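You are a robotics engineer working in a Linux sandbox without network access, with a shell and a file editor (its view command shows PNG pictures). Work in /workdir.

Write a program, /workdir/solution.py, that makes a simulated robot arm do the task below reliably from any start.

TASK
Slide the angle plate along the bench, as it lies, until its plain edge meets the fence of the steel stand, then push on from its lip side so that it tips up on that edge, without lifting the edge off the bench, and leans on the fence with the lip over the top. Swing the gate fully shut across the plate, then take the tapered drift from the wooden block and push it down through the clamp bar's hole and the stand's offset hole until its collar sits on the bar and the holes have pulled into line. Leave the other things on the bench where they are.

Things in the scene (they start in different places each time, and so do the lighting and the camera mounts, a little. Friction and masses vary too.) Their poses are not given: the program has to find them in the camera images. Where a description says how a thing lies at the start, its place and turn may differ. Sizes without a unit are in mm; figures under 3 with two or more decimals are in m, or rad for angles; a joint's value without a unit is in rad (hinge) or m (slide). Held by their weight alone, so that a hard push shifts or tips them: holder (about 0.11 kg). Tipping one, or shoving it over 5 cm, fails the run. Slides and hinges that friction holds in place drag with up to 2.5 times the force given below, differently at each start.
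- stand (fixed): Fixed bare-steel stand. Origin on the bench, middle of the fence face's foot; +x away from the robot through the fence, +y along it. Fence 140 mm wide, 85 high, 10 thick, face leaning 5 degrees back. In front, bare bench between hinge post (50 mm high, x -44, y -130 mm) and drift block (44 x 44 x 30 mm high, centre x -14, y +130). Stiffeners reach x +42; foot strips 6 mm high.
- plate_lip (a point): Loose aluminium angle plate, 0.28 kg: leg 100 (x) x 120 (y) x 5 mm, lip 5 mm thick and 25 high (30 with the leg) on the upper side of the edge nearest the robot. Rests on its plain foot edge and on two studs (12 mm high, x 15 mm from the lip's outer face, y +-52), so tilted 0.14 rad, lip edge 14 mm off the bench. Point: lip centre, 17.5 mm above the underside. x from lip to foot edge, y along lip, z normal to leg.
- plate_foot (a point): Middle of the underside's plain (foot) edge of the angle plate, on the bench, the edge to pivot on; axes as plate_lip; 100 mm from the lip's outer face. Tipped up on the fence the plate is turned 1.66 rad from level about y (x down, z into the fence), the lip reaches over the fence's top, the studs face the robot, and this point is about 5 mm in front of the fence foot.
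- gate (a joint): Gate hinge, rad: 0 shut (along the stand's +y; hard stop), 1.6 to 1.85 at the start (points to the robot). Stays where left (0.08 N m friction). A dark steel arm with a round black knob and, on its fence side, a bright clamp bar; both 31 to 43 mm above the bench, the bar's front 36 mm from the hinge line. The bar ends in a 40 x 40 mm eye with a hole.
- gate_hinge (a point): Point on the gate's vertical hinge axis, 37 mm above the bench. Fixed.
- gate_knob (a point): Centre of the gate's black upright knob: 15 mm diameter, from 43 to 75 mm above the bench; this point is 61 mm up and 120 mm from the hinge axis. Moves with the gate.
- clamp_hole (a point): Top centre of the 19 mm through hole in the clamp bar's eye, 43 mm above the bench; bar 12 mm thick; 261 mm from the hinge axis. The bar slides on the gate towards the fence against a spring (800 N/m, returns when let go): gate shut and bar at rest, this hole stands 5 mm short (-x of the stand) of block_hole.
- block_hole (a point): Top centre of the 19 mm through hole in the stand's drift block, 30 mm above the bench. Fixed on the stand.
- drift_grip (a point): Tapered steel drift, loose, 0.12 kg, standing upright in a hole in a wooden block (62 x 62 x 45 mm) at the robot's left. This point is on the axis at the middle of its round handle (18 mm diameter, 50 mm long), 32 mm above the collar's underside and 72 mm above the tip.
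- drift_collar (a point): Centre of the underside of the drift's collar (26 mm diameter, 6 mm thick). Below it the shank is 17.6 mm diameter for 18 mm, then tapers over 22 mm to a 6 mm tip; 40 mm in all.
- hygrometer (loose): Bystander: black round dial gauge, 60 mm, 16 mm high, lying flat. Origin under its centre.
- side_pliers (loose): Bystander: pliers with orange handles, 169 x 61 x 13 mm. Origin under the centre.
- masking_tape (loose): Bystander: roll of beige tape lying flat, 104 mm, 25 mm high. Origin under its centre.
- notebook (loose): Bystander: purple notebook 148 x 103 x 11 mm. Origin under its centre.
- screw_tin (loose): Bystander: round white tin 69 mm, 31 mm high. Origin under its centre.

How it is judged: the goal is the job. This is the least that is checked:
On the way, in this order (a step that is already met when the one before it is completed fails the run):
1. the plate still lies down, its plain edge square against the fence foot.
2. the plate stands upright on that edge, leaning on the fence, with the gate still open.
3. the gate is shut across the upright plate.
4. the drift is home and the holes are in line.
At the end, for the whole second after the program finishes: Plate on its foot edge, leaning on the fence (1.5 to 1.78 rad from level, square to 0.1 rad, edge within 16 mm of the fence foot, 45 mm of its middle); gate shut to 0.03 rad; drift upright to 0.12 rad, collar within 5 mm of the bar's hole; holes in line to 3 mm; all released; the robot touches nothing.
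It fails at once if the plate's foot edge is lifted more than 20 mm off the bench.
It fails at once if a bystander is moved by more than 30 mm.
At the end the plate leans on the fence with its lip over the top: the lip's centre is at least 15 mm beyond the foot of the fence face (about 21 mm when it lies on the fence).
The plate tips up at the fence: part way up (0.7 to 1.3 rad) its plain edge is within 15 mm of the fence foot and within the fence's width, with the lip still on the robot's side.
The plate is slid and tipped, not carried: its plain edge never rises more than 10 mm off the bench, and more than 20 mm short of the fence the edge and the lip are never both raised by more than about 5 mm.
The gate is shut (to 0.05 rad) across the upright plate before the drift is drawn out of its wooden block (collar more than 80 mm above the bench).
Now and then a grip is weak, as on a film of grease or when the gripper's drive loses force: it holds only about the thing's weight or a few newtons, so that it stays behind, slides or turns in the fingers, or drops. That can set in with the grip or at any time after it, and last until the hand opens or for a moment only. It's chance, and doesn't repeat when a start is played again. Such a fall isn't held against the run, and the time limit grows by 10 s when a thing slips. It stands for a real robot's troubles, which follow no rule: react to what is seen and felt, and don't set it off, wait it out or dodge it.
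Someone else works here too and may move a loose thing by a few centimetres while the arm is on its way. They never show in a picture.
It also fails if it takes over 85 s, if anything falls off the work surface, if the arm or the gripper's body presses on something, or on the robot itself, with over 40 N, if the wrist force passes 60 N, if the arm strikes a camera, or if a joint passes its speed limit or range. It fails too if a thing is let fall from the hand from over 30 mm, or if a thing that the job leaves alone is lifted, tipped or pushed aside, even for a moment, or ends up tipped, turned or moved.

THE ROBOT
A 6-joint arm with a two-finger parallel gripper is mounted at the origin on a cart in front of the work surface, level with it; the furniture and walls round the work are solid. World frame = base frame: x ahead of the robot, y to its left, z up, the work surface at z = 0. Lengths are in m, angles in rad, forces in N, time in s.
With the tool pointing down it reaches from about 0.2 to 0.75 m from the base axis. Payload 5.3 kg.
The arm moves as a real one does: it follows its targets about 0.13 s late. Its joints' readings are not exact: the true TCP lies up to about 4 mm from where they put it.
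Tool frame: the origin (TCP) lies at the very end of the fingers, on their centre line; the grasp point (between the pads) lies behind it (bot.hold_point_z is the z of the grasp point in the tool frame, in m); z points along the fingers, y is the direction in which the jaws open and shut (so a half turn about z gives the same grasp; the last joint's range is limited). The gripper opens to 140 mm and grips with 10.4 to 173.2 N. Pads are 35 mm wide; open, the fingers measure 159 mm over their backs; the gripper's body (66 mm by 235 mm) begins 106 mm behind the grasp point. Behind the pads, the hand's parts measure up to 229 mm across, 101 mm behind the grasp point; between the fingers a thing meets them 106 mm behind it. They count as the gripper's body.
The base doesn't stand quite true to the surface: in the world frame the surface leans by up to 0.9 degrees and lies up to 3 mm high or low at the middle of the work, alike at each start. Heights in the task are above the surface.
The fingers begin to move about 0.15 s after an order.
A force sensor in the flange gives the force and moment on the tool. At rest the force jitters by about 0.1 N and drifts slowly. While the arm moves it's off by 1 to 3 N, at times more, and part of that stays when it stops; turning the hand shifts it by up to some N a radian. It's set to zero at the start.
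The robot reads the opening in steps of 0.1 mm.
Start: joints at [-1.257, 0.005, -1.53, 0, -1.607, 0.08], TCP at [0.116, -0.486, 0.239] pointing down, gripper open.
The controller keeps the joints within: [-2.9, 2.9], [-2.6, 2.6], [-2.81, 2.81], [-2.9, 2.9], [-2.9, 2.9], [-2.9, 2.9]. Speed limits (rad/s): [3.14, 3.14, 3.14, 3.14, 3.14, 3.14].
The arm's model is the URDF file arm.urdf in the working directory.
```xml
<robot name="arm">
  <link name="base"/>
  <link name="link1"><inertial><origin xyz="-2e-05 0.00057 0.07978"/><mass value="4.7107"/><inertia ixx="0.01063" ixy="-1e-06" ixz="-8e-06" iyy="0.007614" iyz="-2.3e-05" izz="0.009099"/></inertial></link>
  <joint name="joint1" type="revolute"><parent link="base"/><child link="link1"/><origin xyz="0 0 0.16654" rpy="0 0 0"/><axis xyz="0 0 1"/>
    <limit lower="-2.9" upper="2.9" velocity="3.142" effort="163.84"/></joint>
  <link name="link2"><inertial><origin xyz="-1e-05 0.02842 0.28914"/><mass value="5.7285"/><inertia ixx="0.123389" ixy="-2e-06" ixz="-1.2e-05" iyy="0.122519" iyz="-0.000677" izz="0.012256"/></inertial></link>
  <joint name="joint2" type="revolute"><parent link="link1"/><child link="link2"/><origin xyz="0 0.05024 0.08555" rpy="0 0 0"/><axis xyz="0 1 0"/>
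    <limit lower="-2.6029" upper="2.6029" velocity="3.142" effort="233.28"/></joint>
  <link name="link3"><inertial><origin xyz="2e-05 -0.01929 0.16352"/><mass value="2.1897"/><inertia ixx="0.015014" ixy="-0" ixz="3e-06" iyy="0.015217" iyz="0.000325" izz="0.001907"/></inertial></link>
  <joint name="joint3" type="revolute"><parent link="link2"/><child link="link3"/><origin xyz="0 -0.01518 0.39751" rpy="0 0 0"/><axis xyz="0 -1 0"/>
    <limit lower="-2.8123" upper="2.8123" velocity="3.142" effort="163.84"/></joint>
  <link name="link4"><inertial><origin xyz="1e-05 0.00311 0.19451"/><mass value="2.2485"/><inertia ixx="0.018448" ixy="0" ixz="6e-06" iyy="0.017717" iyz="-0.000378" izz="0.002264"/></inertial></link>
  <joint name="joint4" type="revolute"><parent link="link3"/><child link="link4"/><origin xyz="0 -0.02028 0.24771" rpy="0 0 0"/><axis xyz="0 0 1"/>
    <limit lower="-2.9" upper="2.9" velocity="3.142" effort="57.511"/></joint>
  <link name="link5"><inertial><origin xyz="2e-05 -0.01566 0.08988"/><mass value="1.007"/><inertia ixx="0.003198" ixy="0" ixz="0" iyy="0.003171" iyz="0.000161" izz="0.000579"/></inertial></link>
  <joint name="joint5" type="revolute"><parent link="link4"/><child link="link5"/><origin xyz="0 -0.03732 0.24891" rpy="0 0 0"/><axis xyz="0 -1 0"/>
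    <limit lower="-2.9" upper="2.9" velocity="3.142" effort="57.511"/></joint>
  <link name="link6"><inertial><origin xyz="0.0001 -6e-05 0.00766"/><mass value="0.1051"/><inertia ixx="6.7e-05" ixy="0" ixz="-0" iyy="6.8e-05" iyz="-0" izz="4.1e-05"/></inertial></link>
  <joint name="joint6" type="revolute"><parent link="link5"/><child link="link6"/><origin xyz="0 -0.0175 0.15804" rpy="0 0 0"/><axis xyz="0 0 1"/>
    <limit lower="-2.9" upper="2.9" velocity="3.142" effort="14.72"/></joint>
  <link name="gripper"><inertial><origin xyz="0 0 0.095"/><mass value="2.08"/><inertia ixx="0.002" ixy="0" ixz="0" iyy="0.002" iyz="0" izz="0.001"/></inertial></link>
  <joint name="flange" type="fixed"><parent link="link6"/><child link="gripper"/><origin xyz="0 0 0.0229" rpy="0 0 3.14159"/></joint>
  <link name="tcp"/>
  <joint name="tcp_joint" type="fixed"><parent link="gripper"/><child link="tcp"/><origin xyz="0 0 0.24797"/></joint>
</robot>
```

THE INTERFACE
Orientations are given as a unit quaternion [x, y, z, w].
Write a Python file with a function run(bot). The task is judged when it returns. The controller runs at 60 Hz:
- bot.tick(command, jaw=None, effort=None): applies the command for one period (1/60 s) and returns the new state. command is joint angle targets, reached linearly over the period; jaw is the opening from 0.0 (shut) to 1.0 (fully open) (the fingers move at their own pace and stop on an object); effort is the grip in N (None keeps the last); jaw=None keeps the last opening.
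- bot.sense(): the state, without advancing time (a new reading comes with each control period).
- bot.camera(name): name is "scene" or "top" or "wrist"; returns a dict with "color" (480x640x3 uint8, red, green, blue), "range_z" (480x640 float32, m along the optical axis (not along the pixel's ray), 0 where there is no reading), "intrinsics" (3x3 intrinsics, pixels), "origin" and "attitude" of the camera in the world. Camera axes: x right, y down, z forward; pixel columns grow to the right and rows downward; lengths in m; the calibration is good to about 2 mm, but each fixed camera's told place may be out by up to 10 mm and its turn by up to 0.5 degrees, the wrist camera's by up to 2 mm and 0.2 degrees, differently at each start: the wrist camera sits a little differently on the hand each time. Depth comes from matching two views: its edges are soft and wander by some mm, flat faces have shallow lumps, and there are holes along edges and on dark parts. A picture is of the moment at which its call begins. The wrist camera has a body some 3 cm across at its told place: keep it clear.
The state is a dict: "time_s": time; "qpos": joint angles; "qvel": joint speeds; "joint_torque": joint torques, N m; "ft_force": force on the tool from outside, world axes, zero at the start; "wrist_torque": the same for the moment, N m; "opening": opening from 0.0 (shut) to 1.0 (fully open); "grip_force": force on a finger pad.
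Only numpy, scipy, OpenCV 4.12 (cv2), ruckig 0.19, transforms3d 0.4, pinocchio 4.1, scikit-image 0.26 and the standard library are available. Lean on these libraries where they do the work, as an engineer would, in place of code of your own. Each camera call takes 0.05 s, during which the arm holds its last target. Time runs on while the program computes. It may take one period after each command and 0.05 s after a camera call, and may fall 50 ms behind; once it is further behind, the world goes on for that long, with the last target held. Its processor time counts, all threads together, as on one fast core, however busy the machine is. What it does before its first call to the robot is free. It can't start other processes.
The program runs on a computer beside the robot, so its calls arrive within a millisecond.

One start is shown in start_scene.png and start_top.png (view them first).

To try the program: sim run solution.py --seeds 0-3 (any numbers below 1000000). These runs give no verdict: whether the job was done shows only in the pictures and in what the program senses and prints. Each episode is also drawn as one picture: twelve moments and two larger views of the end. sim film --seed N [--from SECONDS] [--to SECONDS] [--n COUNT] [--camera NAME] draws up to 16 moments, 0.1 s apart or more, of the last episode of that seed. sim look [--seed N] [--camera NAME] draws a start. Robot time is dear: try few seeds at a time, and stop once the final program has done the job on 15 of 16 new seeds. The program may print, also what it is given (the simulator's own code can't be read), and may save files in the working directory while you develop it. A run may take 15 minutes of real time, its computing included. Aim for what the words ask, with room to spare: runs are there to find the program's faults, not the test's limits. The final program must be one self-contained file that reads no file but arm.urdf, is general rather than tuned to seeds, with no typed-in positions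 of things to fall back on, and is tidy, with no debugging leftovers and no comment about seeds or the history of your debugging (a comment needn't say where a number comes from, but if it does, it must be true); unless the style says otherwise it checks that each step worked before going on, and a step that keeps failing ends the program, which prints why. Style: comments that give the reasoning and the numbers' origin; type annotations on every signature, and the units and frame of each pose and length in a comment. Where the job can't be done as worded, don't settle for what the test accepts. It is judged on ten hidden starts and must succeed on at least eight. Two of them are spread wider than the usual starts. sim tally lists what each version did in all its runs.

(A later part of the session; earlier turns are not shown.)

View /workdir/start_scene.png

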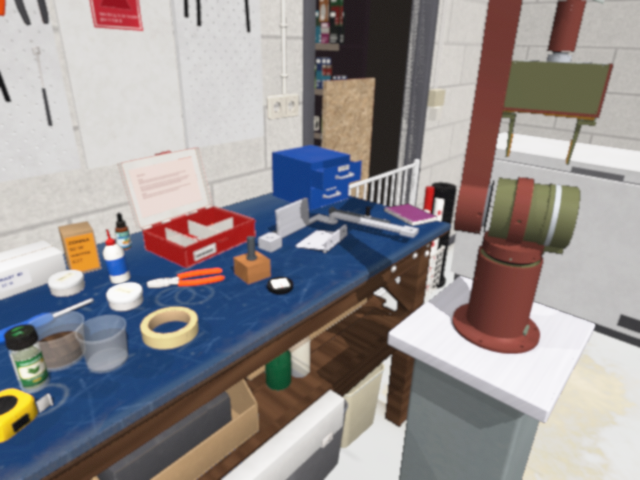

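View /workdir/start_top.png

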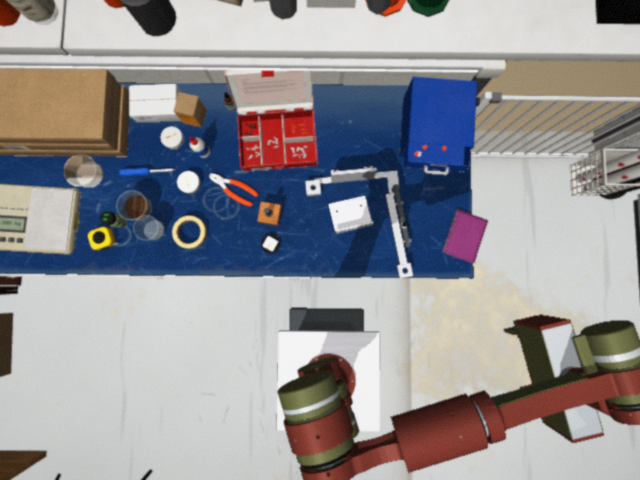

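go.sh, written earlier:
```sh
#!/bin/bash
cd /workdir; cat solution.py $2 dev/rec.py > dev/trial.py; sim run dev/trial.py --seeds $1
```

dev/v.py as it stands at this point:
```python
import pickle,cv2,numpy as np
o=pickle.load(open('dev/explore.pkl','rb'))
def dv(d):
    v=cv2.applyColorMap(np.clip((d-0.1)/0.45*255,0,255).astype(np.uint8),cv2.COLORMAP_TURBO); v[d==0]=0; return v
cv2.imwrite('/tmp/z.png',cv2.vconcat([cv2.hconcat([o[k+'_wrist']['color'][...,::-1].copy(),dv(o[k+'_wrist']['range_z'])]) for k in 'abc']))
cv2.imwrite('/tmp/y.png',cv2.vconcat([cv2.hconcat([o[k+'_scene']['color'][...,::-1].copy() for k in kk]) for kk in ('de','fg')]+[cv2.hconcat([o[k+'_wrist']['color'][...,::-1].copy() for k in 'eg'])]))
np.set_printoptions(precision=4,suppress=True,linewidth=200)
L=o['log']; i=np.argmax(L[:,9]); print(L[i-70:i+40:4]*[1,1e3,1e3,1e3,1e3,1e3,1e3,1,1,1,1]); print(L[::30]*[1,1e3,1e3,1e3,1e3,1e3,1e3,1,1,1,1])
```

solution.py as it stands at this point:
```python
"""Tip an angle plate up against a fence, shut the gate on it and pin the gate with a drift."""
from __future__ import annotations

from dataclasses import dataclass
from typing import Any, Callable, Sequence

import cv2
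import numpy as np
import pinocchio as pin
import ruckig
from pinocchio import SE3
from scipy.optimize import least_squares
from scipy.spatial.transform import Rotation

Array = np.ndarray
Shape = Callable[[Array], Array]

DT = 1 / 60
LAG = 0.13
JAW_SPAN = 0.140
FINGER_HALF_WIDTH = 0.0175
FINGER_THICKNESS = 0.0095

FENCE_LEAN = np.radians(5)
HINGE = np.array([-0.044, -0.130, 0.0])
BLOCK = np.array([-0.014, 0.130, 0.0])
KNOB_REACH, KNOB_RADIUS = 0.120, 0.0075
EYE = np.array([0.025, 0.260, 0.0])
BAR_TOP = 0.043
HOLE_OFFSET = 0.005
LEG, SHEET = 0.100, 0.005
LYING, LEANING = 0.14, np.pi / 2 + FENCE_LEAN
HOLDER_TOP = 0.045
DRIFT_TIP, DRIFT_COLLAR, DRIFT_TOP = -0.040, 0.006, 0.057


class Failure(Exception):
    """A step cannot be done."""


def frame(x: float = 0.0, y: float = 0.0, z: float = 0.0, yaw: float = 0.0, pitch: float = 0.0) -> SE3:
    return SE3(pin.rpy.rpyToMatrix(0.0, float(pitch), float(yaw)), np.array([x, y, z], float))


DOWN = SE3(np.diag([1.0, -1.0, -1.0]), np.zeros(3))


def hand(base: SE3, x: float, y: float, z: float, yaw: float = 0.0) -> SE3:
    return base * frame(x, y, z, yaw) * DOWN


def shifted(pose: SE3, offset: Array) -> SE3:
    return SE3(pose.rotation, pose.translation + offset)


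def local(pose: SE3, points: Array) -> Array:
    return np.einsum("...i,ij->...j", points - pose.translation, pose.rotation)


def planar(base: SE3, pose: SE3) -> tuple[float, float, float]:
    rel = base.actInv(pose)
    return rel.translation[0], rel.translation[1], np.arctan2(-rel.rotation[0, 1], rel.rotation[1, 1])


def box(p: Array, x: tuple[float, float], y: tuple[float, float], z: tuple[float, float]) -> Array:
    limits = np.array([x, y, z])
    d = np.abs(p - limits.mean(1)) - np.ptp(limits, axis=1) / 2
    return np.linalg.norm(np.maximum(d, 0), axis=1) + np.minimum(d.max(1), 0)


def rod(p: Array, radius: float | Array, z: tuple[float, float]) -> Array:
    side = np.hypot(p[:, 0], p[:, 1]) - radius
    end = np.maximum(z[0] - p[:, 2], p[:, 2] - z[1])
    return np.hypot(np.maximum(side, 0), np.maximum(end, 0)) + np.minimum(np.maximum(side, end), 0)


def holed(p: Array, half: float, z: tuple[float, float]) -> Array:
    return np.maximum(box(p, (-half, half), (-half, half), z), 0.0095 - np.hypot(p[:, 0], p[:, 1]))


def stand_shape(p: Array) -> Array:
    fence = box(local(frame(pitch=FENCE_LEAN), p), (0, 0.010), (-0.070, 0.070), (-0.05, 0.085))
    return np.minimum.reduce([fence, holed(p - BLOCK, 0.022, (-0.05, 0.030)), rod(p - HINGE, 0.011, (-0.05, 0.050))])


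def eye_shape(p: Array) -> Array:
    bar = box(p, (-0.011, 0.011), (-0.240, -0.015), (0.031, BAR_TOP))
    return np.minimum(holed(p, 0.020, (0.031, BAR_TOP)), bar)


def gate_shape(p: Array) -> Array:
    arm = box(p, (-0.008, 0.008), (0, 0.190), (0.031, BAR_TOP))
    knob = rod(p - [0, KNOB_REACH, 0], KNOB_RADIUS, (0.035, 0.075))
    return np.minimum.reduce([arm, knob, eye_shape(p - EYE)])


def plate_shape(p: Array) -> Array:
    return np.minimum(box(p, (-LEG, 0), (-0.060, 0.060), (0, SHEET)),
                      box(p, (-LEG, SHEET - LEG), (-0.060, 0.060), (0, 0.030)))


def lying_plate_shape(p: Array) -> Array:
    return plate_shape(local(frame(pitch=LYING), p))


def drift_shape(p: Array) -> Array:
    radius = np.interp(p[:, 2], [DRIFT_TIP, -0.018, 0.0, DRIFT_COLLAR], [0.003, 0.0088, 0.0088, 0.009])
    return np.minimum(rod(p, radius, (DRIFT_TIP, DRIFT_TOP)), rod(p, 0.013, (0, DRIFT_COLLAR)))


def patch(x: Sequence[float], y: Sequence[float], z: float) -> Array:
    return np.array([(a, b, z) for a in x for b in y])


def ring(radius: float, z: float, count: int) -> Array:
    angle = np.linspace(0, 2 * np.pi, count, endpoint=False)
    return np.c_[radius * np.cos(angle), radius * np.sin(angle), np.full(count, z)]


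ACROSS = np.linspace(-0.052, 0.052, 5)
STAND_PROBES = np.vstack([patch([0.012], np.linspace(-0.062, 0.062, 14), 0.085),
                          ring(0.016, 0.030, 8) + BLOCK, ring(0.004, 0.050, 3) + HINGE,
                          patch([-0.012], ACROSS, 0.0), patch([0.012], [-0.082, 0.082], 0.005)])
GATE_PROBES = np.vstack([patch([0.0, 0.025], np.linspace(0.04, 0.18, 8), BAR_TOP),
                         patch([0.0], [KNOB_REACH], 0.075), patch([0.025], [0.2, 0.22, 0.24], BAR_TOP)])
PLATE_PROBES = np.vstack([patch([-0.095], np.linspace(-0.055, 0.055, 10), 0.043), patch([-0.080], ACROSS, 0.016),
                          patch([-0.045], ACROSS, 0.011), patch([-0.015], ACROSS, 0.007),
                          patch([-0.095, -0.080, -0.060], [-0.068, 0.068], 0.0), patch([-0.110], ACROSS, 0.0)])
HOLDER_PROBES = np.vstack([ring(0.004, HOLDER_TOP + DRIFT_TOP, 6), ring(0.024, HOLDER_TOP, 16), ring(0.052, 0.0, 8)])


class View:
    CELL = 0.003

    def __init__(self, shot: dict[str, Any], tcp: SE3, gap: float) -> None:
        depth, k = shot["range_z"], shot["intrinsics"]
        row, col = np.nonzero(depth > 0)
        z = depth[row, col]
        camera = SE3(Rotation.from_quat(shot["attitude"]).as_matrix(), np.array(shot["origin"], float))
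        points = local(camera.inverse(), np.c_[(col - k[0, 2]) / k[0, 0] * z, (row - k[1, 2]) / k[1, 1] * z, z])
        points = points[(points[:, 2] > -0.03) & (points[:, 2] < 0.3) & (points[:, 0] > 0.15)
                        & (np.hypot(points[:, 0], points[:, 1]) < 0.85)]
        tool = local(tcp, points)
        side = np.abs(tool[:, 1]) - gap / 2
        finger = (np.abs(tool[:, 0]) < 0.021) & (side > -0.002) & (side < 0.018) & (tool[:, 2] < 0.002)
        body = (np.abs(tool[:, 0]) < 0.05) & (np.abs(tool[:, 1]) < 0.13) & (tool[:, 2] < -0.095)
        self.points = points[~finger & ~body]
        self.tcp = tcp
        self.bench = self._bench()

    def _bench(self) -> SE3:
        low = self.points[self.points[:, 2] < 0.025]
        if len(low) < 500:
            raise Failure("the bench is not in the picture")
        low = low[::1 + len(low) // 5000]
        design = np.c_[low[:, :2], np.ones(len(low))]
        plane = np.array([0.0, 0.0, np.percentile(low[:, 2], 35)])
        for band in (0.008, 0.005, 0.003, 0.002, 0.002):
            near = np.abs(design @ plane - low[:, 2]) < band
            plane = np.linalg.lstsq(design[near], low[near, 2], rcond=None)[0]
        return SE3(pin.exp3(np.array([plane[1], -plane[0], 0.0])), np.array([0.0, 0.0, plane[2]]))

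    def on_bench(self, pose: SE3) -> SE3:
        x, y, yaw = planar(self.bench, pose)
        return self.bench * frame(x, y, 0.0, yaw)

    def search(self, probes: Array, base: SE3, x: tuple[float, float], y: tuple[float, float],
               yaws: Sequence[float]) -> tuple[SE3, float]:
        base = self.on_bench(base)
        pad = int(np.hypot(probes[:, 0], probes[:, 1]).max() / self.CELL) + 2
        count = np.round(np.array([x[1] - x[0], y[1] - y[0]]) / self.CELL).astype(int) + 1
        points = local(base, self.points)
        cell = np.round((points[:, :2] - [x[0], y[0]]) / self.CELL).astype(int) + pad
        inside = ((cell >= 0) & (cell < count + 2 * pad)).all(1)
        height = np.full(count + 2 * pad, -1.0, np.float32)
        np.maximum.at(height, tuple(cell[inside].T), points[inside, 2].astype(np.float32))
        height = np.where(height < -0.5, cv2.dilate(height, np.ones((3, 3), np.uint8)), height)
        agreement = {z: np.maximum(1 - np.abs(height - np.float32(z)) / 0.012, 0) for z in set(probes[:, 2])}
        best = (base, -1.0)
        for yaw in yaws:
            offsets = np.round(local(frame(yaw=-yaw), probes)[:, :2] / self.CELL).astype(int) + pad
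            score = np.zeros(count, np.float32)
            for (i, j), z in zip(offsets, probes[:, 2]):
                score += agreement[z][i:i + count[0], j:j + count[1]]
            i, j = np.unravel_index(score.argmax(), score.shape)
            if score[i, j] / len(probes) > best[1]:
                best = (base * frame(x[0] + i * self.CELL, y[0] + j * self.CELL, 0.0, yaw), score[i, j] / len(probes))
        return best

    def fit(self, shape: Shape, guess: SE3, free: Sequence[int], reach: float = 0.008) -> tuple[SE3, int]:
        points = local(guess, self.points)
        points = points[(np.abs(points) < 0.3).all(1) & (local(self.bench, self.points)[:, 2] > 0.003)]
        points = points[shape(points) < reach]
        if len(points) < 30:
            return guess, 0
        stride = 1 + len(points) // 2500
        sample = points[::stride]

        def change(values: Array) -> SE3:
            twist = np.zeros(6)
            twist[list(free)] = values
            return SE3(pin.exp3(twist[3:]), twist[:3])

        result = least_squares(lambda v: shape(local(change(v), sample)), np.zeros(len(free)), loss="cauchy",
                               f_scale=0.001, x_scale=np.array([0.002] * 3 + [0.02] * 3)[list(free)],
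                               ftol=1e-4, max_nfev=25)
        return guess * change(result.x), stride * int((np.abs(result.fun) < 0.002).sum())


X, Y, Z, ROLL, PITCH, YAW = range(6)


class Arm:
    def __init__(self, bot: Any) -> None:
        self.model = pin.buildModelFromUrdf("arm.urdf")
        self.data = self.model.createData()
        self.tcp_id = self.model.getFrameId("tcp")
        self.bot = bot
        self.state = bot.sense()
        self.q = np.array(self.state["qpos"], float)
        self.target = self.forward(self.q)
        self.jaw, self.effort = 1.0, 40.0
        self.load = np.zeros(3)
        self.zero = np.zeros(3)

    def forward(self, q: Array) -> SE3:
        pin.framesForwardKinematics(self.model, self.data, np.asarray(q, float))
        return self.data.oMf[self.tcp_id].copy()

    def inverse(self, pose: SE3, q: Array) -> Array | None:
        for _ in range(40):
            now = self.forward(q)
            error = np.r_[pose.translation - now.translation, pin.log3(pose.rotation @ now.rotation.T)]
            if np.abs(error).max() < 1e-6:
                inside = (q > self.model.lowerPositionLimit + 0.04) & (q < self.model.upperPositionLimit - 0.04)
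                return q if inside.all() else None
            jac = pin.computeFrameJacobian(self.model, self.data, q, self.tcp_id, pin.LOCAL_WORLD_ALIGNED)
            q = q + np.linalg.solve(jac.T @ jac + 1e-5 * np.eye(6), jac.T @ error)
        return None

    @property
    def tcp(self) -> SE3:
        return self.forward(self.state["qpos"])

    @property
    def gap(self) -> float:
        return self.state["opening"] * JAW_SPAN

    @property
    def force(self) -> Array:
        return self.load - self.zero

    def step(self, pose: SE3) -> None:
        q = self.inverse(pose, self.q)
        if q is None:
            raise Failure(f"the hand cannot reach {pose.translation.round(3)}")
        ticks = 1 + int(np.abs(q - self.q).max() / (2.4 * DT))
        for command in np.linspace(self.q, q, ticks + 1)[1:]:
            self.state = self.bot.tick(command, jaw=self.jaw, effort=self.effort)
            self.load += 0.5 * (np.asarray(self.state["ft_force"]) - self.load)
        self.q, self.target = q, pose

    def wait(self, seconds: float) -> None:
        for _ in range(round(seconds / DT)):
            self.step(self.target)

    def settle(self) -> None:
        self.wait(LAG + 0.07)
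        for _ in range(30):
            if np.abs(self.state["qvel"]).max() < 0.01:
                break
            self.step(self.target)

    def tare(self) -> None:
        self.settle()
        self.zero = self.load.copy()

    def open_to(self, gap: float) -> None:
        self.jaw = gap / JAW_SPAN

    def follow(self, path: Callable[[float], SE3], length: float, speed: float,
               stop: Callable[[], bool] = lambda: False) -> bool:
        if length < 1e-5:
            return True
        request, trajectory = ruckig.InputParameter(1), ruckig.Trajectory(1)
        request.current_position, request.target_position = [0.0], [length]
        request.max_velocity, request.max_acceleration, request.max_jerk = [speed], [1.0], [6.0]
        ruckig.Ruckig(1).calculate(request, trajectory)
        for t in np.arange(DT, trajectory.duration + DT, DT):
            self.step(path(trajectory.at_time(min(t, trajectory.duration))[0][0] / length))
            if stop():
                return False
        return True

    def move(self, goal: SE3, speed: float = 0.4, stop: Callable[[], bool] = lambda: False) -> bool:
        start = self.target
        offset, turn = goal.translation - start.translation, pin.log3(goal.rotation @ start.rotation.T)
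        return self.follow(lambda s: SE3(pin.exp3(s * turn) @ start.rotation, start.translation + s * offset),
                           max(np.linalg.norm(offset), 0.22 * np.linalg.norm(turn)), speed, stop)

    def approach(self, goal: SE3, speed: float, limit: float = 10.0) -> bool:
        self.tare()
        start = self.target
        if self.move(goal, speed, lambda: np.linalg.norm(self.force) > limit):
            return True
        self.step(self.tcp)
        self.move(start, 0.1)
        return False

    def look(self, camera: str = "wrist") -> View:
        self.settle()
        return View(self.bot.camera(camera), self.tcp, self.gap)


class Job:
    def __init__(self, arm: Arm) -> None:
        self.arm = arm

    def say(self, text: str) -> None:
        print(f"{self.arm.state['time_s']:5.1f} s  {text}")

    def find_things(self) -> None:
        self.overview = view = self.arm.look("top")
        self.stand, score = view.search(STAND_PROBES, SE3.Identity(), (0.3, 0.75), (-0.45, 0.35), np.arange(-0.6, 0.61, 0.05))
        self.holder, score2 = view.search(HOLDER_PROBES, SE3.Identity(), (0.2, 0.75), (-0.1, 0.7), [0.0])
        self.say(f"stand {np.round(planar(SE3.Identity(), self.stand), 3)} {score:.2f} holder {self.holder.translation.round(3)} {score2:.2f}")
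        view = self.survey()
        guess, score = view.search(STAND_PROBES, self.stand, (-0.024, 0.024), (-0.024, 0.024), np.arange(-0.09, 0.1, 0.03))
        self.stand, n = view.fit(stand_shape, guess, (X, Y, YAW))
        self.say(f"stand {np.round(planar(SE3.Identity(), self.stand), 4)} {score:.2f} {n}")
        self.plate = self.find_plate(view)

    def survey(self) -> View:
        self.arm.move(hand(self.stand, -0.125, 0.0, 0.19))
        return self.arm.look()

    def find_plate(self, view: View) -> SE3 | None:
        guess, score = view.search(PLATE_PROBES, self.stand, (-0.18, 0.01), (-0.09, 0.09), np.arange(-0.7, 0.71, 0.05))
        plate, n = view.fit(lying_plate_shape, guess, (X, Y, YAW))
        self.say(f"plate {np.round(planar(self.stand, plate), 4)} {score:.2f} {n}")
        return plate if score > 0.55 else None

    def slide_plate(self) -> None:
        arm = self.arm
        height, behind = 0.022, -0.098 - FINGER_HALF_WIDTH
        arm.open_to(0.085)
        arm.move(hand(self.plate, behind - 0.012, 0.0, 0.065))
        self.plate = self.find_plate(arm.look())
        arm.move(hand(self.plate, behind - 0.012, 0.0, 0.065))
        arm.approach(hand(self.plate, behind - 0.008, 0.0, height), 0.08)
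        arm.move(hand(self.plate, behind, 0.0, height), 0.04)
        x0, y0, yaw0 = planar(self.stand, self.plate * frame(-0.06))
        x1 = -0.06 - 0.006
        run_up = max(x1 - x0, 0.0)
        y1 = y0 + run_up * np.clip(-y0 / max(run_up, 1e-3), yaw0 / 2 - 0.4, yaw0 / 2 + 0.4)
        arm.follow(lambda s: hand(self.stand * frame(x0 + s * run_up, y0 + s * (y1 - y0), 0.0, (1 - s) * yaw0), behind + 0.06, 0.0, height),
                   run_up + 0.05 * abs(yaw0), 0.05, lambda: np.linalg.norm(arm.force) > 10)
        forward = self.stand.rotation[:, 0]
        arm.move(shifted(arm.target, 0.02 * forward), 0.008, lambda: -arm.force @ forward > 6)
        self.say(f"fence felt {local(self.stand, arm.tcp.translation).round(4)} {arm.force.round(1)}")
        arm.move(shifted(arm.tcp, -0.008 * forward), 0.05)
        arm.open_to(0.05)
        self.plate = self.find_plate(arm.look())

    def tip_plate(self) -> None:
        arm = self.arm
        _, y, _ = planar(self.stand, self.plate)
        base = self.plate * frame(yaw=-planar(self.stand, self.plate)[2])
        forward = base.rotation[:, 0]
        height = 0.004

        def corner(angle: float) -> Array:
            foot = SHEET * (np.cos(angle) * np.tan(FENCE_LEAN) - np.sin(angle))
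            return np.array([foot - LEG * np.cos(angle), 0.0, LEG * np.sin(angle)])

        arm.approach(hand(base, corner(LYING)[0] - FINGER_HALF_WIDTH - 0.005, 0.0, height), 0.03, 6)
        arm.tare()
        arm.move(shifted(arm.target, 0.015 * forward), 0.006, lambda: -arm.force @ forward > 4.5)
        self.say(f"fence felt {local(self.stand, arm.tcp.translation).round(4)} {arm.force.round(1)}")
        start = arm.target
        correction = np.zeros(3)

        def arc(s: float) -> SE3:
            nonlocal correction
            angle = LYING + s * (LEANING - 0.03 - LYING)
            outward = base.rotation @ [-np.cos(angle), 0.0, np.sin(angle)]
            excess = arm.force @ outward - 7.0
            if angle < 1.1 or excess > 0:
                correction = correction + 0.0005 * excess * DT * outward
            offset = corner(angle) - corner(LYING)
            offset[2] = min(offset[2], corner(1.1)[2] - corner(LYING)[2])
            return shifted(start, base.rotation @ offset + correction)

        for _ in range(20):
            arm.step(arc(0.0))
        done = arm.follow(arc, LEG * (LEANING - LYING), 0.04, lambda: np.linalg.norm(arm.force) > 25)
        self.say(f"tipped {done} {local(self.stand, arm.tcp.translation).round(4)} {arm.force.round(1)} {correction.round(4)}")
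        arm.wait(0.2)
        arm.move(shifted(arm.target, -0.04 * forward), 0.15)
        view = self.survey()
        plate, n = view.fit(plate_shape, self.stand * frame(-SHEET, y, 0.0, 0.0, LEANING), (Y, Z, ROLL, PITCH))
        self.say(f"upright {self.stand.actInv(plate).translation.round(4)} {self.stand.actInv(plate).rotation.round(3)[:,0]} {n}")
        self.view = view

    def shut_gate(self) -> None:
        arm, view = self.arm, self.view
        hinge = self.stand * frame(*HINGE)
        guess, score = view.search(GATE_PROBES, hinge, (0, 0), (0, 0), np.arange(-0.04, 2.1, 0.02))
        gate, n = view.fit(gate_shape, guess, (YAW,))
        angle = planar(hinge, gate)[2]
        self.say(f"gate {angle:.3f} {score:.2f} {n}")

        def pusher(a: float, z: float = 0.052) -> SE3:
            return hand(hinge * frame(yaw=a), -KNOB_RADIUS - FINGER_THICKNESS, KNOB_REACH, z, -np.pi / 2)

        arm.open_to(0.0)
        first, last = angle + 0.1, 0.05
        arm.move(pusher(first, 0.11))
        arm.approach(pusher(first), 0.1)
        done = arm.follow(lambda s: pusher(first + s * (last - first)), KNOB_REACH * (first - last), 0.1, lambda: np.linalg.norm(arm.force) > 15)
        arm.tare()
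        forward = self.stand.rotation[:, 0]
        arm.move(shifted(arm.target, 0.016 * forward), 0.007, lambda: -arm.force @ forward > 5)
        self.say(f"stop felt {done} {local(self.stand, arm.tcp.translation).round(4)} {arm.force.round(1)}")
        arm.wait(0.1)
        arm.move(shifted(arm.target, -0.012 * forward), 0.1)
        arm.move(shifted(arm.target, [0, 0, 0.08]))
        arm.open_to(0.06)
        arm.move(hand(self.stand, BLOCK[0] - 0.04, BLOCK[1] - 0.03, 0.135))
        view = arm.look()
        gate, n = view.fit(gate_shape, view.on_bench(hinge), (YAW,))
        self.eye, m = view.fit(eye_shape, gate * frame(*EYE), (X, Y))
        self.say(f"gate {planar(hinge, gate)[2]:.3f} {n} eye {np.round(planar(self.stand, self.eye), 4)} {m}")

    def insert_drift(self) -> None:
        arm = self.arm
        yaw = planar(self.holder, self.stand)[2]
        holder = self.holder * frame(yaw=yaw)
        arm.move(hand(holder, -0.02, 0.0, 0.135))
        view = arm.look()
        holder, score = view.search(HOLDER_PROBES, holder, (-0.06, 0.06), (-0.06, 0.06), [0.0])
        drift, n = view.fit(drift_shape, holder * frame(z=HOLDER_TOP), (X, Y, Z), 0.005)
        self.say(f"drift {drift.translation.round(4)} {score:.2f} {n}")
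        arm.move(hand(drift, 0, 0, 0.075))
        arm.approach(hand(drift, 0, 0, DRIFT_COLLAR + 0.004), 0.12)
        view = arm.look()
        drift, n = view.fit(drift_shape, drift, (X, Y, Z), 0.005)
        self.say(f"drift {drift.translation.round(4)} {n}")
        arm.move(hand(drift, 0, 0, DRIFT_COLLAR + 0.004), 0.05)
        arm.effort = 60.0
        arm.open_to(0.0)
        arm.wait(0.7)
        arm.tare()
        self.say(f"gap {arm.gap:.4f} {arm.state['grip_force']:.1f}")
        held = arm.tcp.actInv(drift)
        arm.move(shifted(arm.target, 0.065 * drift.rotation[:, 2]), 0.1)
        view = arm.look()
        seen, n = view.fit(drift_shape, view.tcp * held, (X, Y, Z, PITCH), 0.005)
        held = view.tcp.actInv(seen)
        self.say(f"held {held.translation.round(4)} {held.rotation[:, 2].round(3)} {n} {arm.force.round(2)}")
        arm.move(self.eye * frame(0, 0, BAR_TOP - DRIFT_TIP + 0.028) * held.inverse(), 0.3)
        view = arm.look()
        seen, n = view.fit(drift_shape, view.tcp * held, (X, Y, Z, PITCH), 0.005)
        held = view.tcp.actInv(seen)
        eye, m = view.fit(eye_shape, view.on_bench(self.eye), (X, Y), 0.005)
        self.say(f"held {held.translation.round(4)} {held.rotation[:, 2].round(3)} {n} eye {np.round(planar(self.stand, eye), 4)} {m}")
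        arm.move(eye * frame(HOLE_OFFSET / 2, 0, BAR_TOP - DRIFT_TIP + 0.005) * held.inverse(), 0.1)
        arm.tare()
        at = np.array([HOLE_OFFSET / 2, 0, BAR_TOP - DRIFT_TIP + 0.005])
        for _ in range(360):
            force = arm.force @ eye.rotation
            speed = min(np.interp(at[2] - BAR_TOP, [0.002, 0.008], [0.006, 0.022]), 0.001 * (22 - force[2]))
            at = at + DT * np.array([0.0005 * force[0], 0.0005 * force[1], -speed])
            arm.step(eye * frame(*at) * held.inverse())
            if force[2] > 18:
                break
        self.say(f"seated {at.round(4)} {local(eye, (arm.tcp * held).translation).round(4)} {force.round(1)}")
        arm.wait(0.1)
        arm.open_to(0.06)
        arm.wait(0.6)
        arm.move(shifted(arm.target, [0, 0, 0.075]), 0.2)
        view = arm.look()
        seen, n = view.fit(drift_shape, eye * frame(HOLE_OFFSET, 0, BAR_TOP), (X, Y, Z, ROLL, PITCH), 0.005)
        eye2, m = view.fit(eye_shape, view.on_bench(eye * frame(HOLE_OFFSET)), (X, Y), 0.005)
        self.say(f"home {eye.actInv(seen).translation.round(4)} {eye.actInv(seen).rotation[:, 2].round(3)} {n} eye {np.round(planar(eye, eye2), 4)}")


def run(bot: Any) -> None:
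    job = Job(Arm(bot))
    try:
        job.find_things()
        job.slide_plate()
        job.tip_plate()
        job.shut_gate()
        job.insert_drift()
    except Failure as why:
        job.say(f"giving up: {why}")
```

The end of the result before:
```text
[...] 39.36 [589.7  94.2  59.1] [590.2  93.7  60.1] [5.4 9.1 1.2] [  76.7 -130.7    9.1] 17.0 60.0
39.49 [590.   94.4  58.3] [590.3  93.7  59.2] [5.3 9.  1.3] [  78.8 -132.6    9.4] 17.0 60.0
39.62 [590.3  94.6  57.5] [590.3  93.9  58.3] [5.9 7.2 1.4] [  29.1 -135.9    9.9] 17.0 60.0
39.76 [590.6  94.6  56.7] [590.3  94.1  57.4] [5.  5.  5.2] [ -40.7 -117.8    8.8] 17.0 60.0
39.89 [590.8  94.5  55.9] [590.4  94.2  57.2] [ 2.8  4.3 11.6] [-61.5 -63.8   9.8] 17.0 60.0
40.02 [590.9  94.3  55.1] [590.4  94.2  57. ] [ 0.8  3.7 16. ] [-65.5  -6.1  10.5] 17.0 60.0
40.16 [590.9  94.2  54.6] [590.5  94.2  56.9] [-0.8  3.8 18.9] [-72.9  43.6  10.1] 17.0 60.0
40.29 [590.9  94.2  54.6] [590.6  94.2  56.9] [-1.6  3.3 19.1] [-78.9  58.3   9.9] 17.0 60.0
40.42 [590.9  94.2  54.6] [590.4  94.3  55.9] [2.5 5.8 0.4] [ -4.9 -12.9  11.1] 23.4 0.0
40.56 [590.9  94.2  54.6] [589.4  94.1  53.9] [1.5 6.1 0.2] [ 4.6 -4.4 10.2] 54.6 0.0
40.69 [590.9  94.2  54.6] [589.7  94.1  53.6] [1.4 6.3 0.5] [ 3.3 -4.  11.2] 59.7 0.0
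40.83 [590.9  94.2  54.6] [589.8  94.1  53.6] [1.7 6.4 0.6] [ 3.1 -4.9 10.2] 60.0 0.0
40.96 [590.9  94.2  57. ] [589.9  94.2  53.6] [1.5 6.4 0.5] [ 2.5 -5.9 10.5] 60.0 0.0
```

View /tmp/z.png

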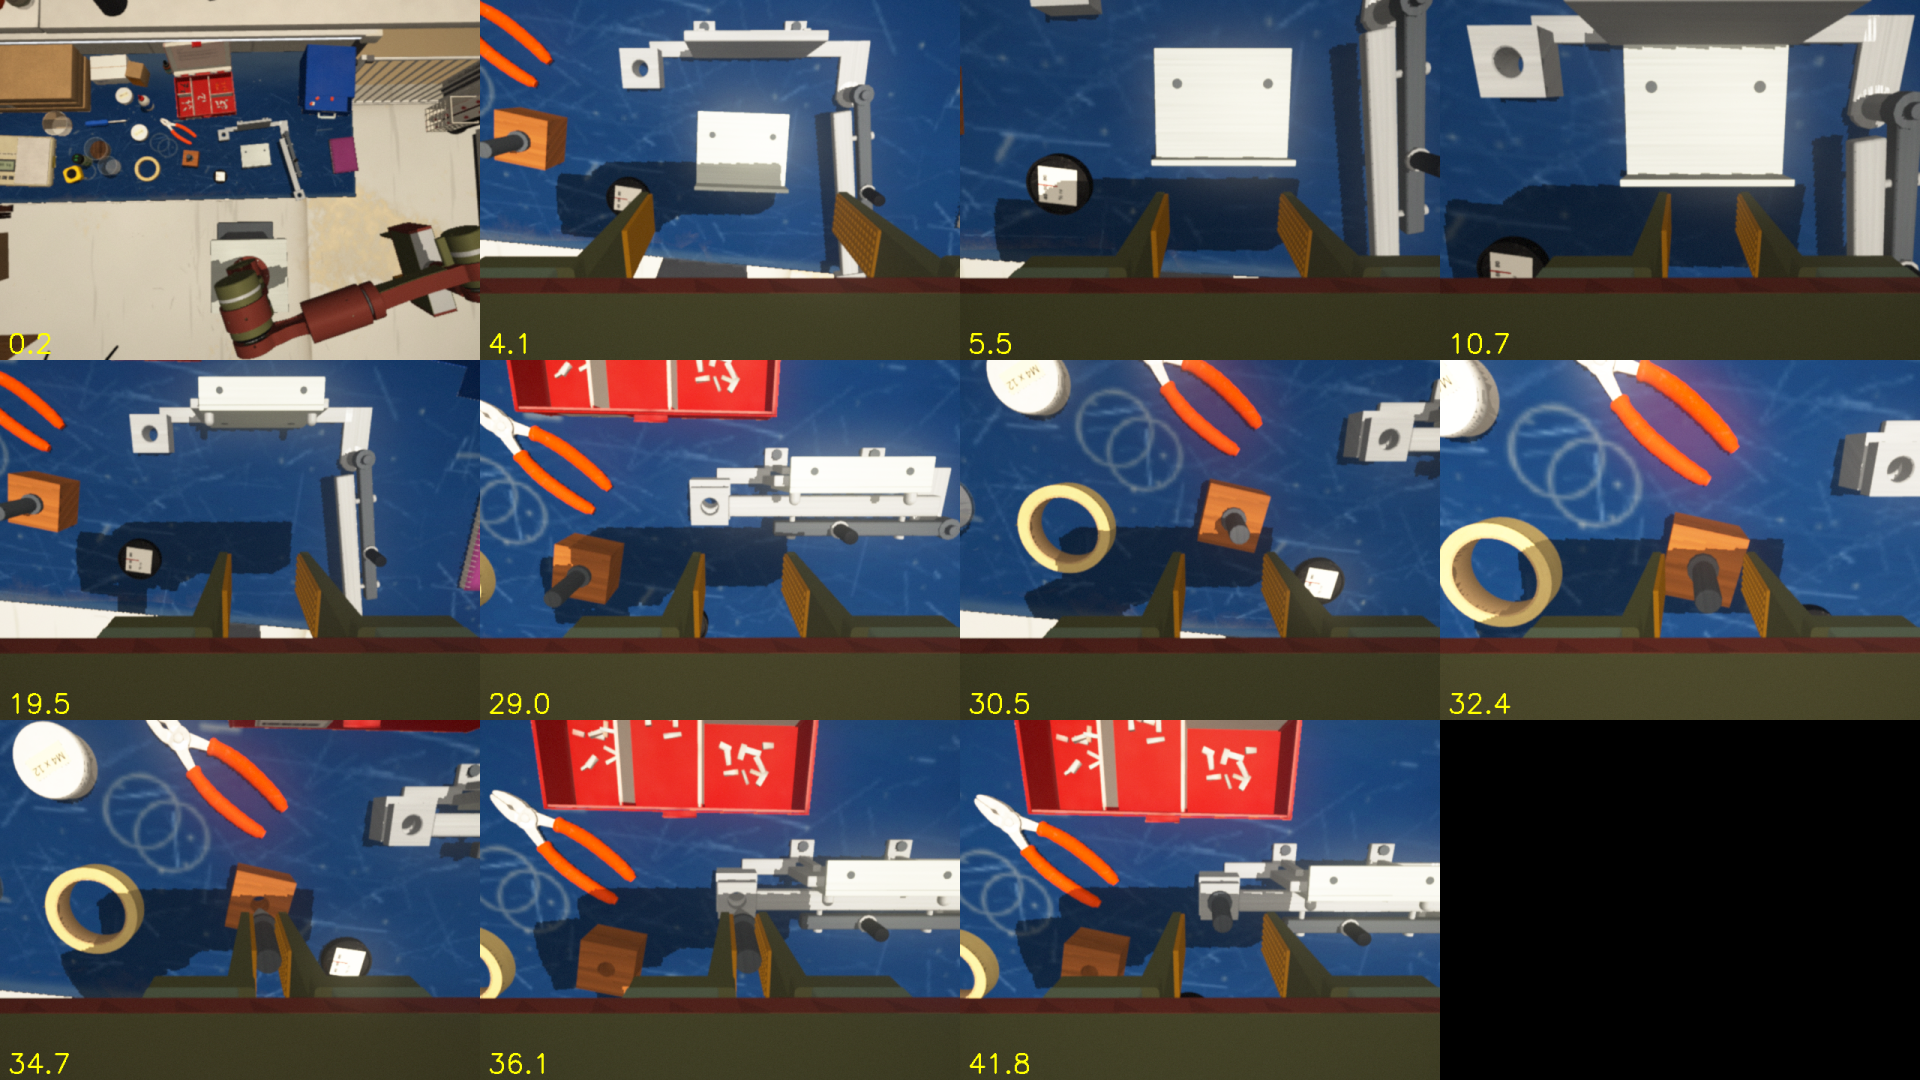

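```bash
cd /workdir; cat > dev/t2.py <<'EOF'
import sys,pickle; sys.path.insert(0,'.')
from solution import *
np.set_printoptions(precision=4,suppress=True,linewidth=200)
log,shots=pickle.load(open(sys.argv[1],'rb'))
class B:
    def sense(s): return log[0][2]
arm=Arm(B())
im=np.zeros((800,1600,3),np.uint8)+255
for k,(i,z) in enumerate(((6,0.045),(-1,0.043))):
    n,s,c=shots[i]; v=View(c,arm.forward(s['qpos']),s['opening']*.14)
    P=local(v.tcp,v.points); h=local(v.bench,v.points)[:,2]
    top=v.points[(h>.09)&(h<.11)&(np.hypot(P[:,0],P[:,1])<.04)].mean(0)
    g=v.on_bench(SE3((v.tcp*DOWN).rotation,top))*frame(z=z)
    d,n=v.fit(drift_shape,g,(X,Y,Z,ROLL,PITCH),0.006); print(g.actInv(d).translation,g.actInv(d).rotation[:,2],n)
    Q=local(g,v.points); Q=Q[(abs(Q[:,1]-g.actInv(d).translation[1])<.005)&(abs(Q[:,0])<.035)]
    for t in Q*1000: cv2.circle(im,(int(400+800*k+t[0]*8),int(600-t[2]*8)),1,(0,0,0),-1)
    prof=np.array([[3,-40],[8.8,-18],[8.8,0],[13,0],[13,6],[9,6],[9,57]]);prof=np.r_[prof,prof[::-1]*[-1,1]]
    W=local(g,local(d.inverse(),np.c_[prof[:,0],prof[:,0]*0,prof[:,1]]/1000))*1000
    cv2.polylines(im,[np.c_[400+800*k+W[:,0]*8,600-W[:,2]*8].astype(np.int32)],True,(0,0,255))
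cv2.imwrite('/tmp/y.png',im)
EOF
python3 dev/t2.py dev/rec_18052.pkl
python3 - <<'EOF'
s=open('solution.py').read()
s=s.replace("""        for _ in range(20):
            arm.step(arc(0.0))
""","").replace("height = 0.004\n","height = 0.005\n")
s=s.replace("""        arm.wait(0.1)
        arm.open_to(0.06)
        arm.wait(0.6)""","""        for _ in range(45):
            at = at + DT * 0.0005 * (arm.force @ eye.rotation - [0, 0, 5.0])
            arm.step(eye * frame(*at) * held.inverse())
        self.say(f"eased {at.round(4)} {local(eye, (arm.tcp * held).translation).round(4)} {arm.force.round(1)}")
        arm.open_to(0.06)
        arm.wait(0.6)""")
open('solution.py','w').write(s)
EOF
dev/go.sh 2-5
```

View /tmp/y.png

```text
[ 0.     -0.0003 -0.001 ] [-0.0338 -0.0253  0.9991] 1586
[ 0.0007 -0.0002 -0.0007] [-0.0626  0.005   0.998 ] 1642
seed 2: ran (44.72 s, 3.02 s of it while the program computed)
  peaks (forces smoothed over 0.04 s; joint_speed as a share of its limit): {'wrist_N': 18.92, 'joint_speed': 0.5}
  printed:
      0.2 s  stand [ 0.567 -0.192 -0.1  ] 0.72 holder [0.467 0.302 0.011] 0.77
      3.3 s  stand [ 0.5591 -0.2002 -0.1073] 0.91 8168
      3.3 s  plate [-0.0614  0.0095 -0.1773] 0.81 11305
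      4.9 s  plate [-0.0621  0.0103 -0.1769] 0.88 27960
      9.1 s  fence felt [-0.1148 -0.0014  0.0218] [-6.1 -0.2  1.8]
      9.9 s  plate [-0.0007 -0.0016  0.0004] 0.83 40290
     12.6 s  fence felt [-0.116  -0.0024  0.0048] [-5.2 -1.6  1.5]
     16.6 s  tipped True [-0.017  -0.0015  0.0797] [ 0.2 -0.4 -0.5] [-0.0005  0.0001 -0.0005]
     18.5 s  upright [-0.0049 -0.     -0.    ] [-0.081 -0.    -0.997] 10110
     18.5 s  gate 1.671 0.73 7024
     25.1 s  stop felt True [-0.0613 -0.0107  0.0519] [-4.7  4.5  4. ]
     28.2 s  gate 0.003 14161 eye [-0.0202  0.1309  0.0027] 9310
     30.5 s  drift [0.4546 0.2932 0.0505] 0.81 1335
     32.4 s  drift [0.4546 0.2933 0.0504] 2918
     33.4 s  gap 0.0170 60.0
     34.5 s  held [-0.0001  0.0012  0.0101] [-0.003  0.    -1.   ] 1914 [ 0.18  0.18 -0.76]
     36.8 s  held [-0.      0.0011  0.0101] [-0.007  0.    -1.   ] 1947 eye [-0.0197  0.1317  0.0027] 7088
     40.8 s  seated [0.0043 0.0007 0.0392] [0.0041 0.0009 0.0414] [-1.1 -1.1 18.2]
     41.5 s  eased [0.0034 0.0004 0.0447] [0.0041 0.0009 0.0413] [-2.5 -0.7 19.7]
     43.0 s  home [0.0045 0.0001 0.0422] [-0.054 -0.     0.999] 1533 eye [0.0032 0.0001 0.    ]
    dev/rec_7788.pkl
seed 3: ran (43.18 s, 2.51 s of it while the program computed)
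  peaks (forces smoothed over 0.04 s; joint_speed as a share of its limit): {'wrist_N': 21.95, 'joint_speed': 0.5}
  printed:
      0.2 s  stand [ 0.612 -0.123  0.05 ] 0.76 holder [0.422 0.257 0.011] 0.76
      3.6 s  stand [ 0.6157 -0.1208  0.034 ] 0.92 8840
      3.6 s  plate [-0.0554  0.015   0.1561] 0.88 11450
      5.3 s  plate [-0.0556  0.0151  0.1529] 0.89 27768
      9.4 s  fence felt [-0.1158  0.0004  0.0218] [-6.2 -1.4  3. ]
     10.2 s  plate [-0.0003  0.0003  0.0021] 0.81 40766
     12.5 s  fence felt [-0.1172  0.      0.0044] [-4.9 -0.5  1.3]
     16.5 s  tipped True [-0.0179  0.0003  0.0791] [-0.  -0.1  0.1] [-0.0001  0.     -0.0009]
     18.4 s  upright [-0.005   0.0004  0.    ] [-0.084  0.    -0.996] 10145
     18.4 s  gate 1.626 0.70 6972
     24.6 s  stop felt True [-0.0625 -0.0108  0.0518] [-5.2  1.4  3. ]
     27.7 s  gate 0.001 14448 eye [-0.0198  0.1305  0.0013] 9505
     29.4 s  drift [0.4205 0.2619 0.0513] 0.86 1333
     31.2 s  drift [0.4202 0.2619 0.0512] 3000
     32.3 s  gap 0.0170 60.0
     33.4 s  held [0.0002 0.001  0.0097] [-0.005  0.    -1.   ] 1952 [ 0.06  0.22 -1.42]
     35.2 s  held [0.0004 0.0009 0.0097] [-0.008  0.    -1.   ] 1980 eye [-0.0193  0.1314  0.0013] 6996
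     39.4 s  seated [0.0045 0.0017 0.0384] [0.0046 0.0001 0.0411] [-2.5  0.7 18.3]
     40.2 s  eased [0.0034 0.0018 0.0451] [0.0046 0.0001 0.041 ] [-3.  -0.3 23.2]
     41.7 s  home [0.0046 0.0003 0.0421] [-0.056 -0.006  0.998] 1533 eye [ 0.003 -0.     0.   ]
    dev/rec_22580.pkl
seed 4: ran (43.66 s, 2.24 s of it while the program computed)
  peaks (forces smoothed over 0.04 s; joint_speed as a share of its limit): {'wrist_N': 19.28, 'joint_speed': 0.5}
  printed:
      0.2 s  stand [ 0.594 -0.147 -0.15 ] 0.74 holder [ 0.584  0.413 -0.006] 0.73
      3.2 s  stand [ 0.6055 -0.1529 -0.1086] 0.90 10565
      3.2 s  plate [-0.061  -0.0011 -0.1243] 0.83 12690
      4.7 s  plate [-0.0611 -0.0009 -0.1285] 0.88 28224
      8.7 s  fence felt [-0.1165 -0.0009  0.0219] [-5.9  1.3  3.9]
      9.5 s  plate [-0.0004 -0.0008  0.0032] 0.84 41157
     11.6 s  fence felt [-0.1175 -0.0012  0.0048] [-4.5  0.9  1.1]
     15.6 s  tipped True [-0.0182 -0.0005  0.0797] [ 0.1 -0.4 -0.3] [-0.0001  0.     -0.0007]
     17.6 s  upright [-0.0044  0.0003 -0.0001] [-0.076  0.    -0.997] 10315
     17.6 s  gate 1.823 0.78 7792
     24.1 s  stop felt True [-0.0631 -0.0107  0.0518] [-5.4  2.1  3.1]
     27.2 s  gate 0.001 14462 eye [-0.0196  0.1308  0.0007] 9605
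     29.5 s  drift [0.588  0.4105 0.0508] 0.82 1338
     31.5 s  drift [0.5881 0.4107 0.0508] 3034
     32.6 s  gap 0.0170 60.0
     33.7 s  held [-0.0002  0.0005  0.0101] [ 0.006  0.    -1.   ] 1950 [ 0.97  0.06 -6.3 ]
     35.9 s  held [-0.0001  0.0006  0.01  ] [ 0.002  0.    -1.   ] 1960 eye [-0.0193  0.1315  0.0007] 7052
     39.9 s  seated [0.0041 0.0002 0.0396] [0.0037 0.0006 0.0417] [ 0.3 -2.  18.4]
     40.6 s  eased [ 0.0039 -0.0005  0.0453] [0.0038 0.0007 0.0416] [-1.2 -2.1 20.5]
     42.2 s  home [ 0.0042 -0.0002  0.0424] [-0.046  0.007  0.999] 1525 eye [0.0031 0.0002 0.    ]
    dev/rec_21069.pkl
seed 5: ran (43.34 s, 3.38 s of it while the program computed)
  peaks (forces smoothed over 0.04 s; joint_speed as a share of its limit): {'wrist_N': 18.89, 'joint_speed': 0.5}
  printed:
      0.2 s  stand [ 0.57  -0.147 -0.05 ] 0.79 holder [ 0.464  0.206 -0.004] 0.73
      4.1 s  stand [ 0.5742 -0.1538 -0.0645] 0.89 9825
      4.1 s  plate [-0.075  -0.0035 -0.1784] 0.80 12085
      5.7 s  plate [-0.0756 -0.0038 -0.1776] 0.87 27840
      9.8 s  fence felt [-0.1176 -0.0008  0.0218] [-7.  -0.4  3.3]
     10.6 s  plate [-0.0006 -0.0014  0.002 ] 0.85 40834
     12.9 s  fence felt [-0.1187 -0.0022  0.0044] [-5.2  0.3  1. ]
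     16.9 s  tipped True [-0.0191 -0.0014  0.0794] [-0.1 -0.1 -0.1] [-0.0005  0.     -0.0009]
     18.8 s  upright [-0.0048 -0.0006 -0.    ] [-0.081 -0.    -0.997] 10240
     18.8 s  gate 1.619 0.64 6612
     24.8 s  stop felt True [-0.0641 -0.0104  0.0517] [-5.3  0.6  3. ]
     27.8 s  gate 0.004 14560 eye [-0.0203  0.1305  0.0036] 9525
     29.6 s  drift [0.4648 0.2047 0.049 ] 0.84 972
     31.5 s  drift [0.4659 0.203  0.0489] 2978
     32.8 s  gap 0.0170 60.0
     33.9 s  held [0.0008 0.0012 0.0097] [-0.005  0.001 -1.   ] 1841 [ 0.48 -0.3  -0.2 ]
     35.6 s  held [0.0008 0.0012 0.0097] [-0.004  0.001 -1.   ] 1814 eye [-0.02    0.1314  0.0036] 6948
     39.5 s  seated [0.0042 0.0004 0.0394] [0.0038 0.0007 0.0414] [-0.5 -0.1 18.1]
     40.2 s  eased [0.0035 0.0003 0.045 ] [0.0038 0.0007 0.0414] [-1.9 -0.1 19.8]
     41.8 s  home [0.0043 0.0004 0.0423] [-0.054 -0.006  0.999] 1516 eye [0.0031 0.0002 0.    ]
    dev/rec_96705.pkl
seed 2 drawn, picture: /workdir/pics/film_6_2.png
seed 3 drawn, picture: /workdir/pics/film_6_3.png
seed 4 drawn, picture: /workdir/pics/film_6_4.png
seed 5 drawn, picture: /workdir/pics/film_6_5.png
4 run
```

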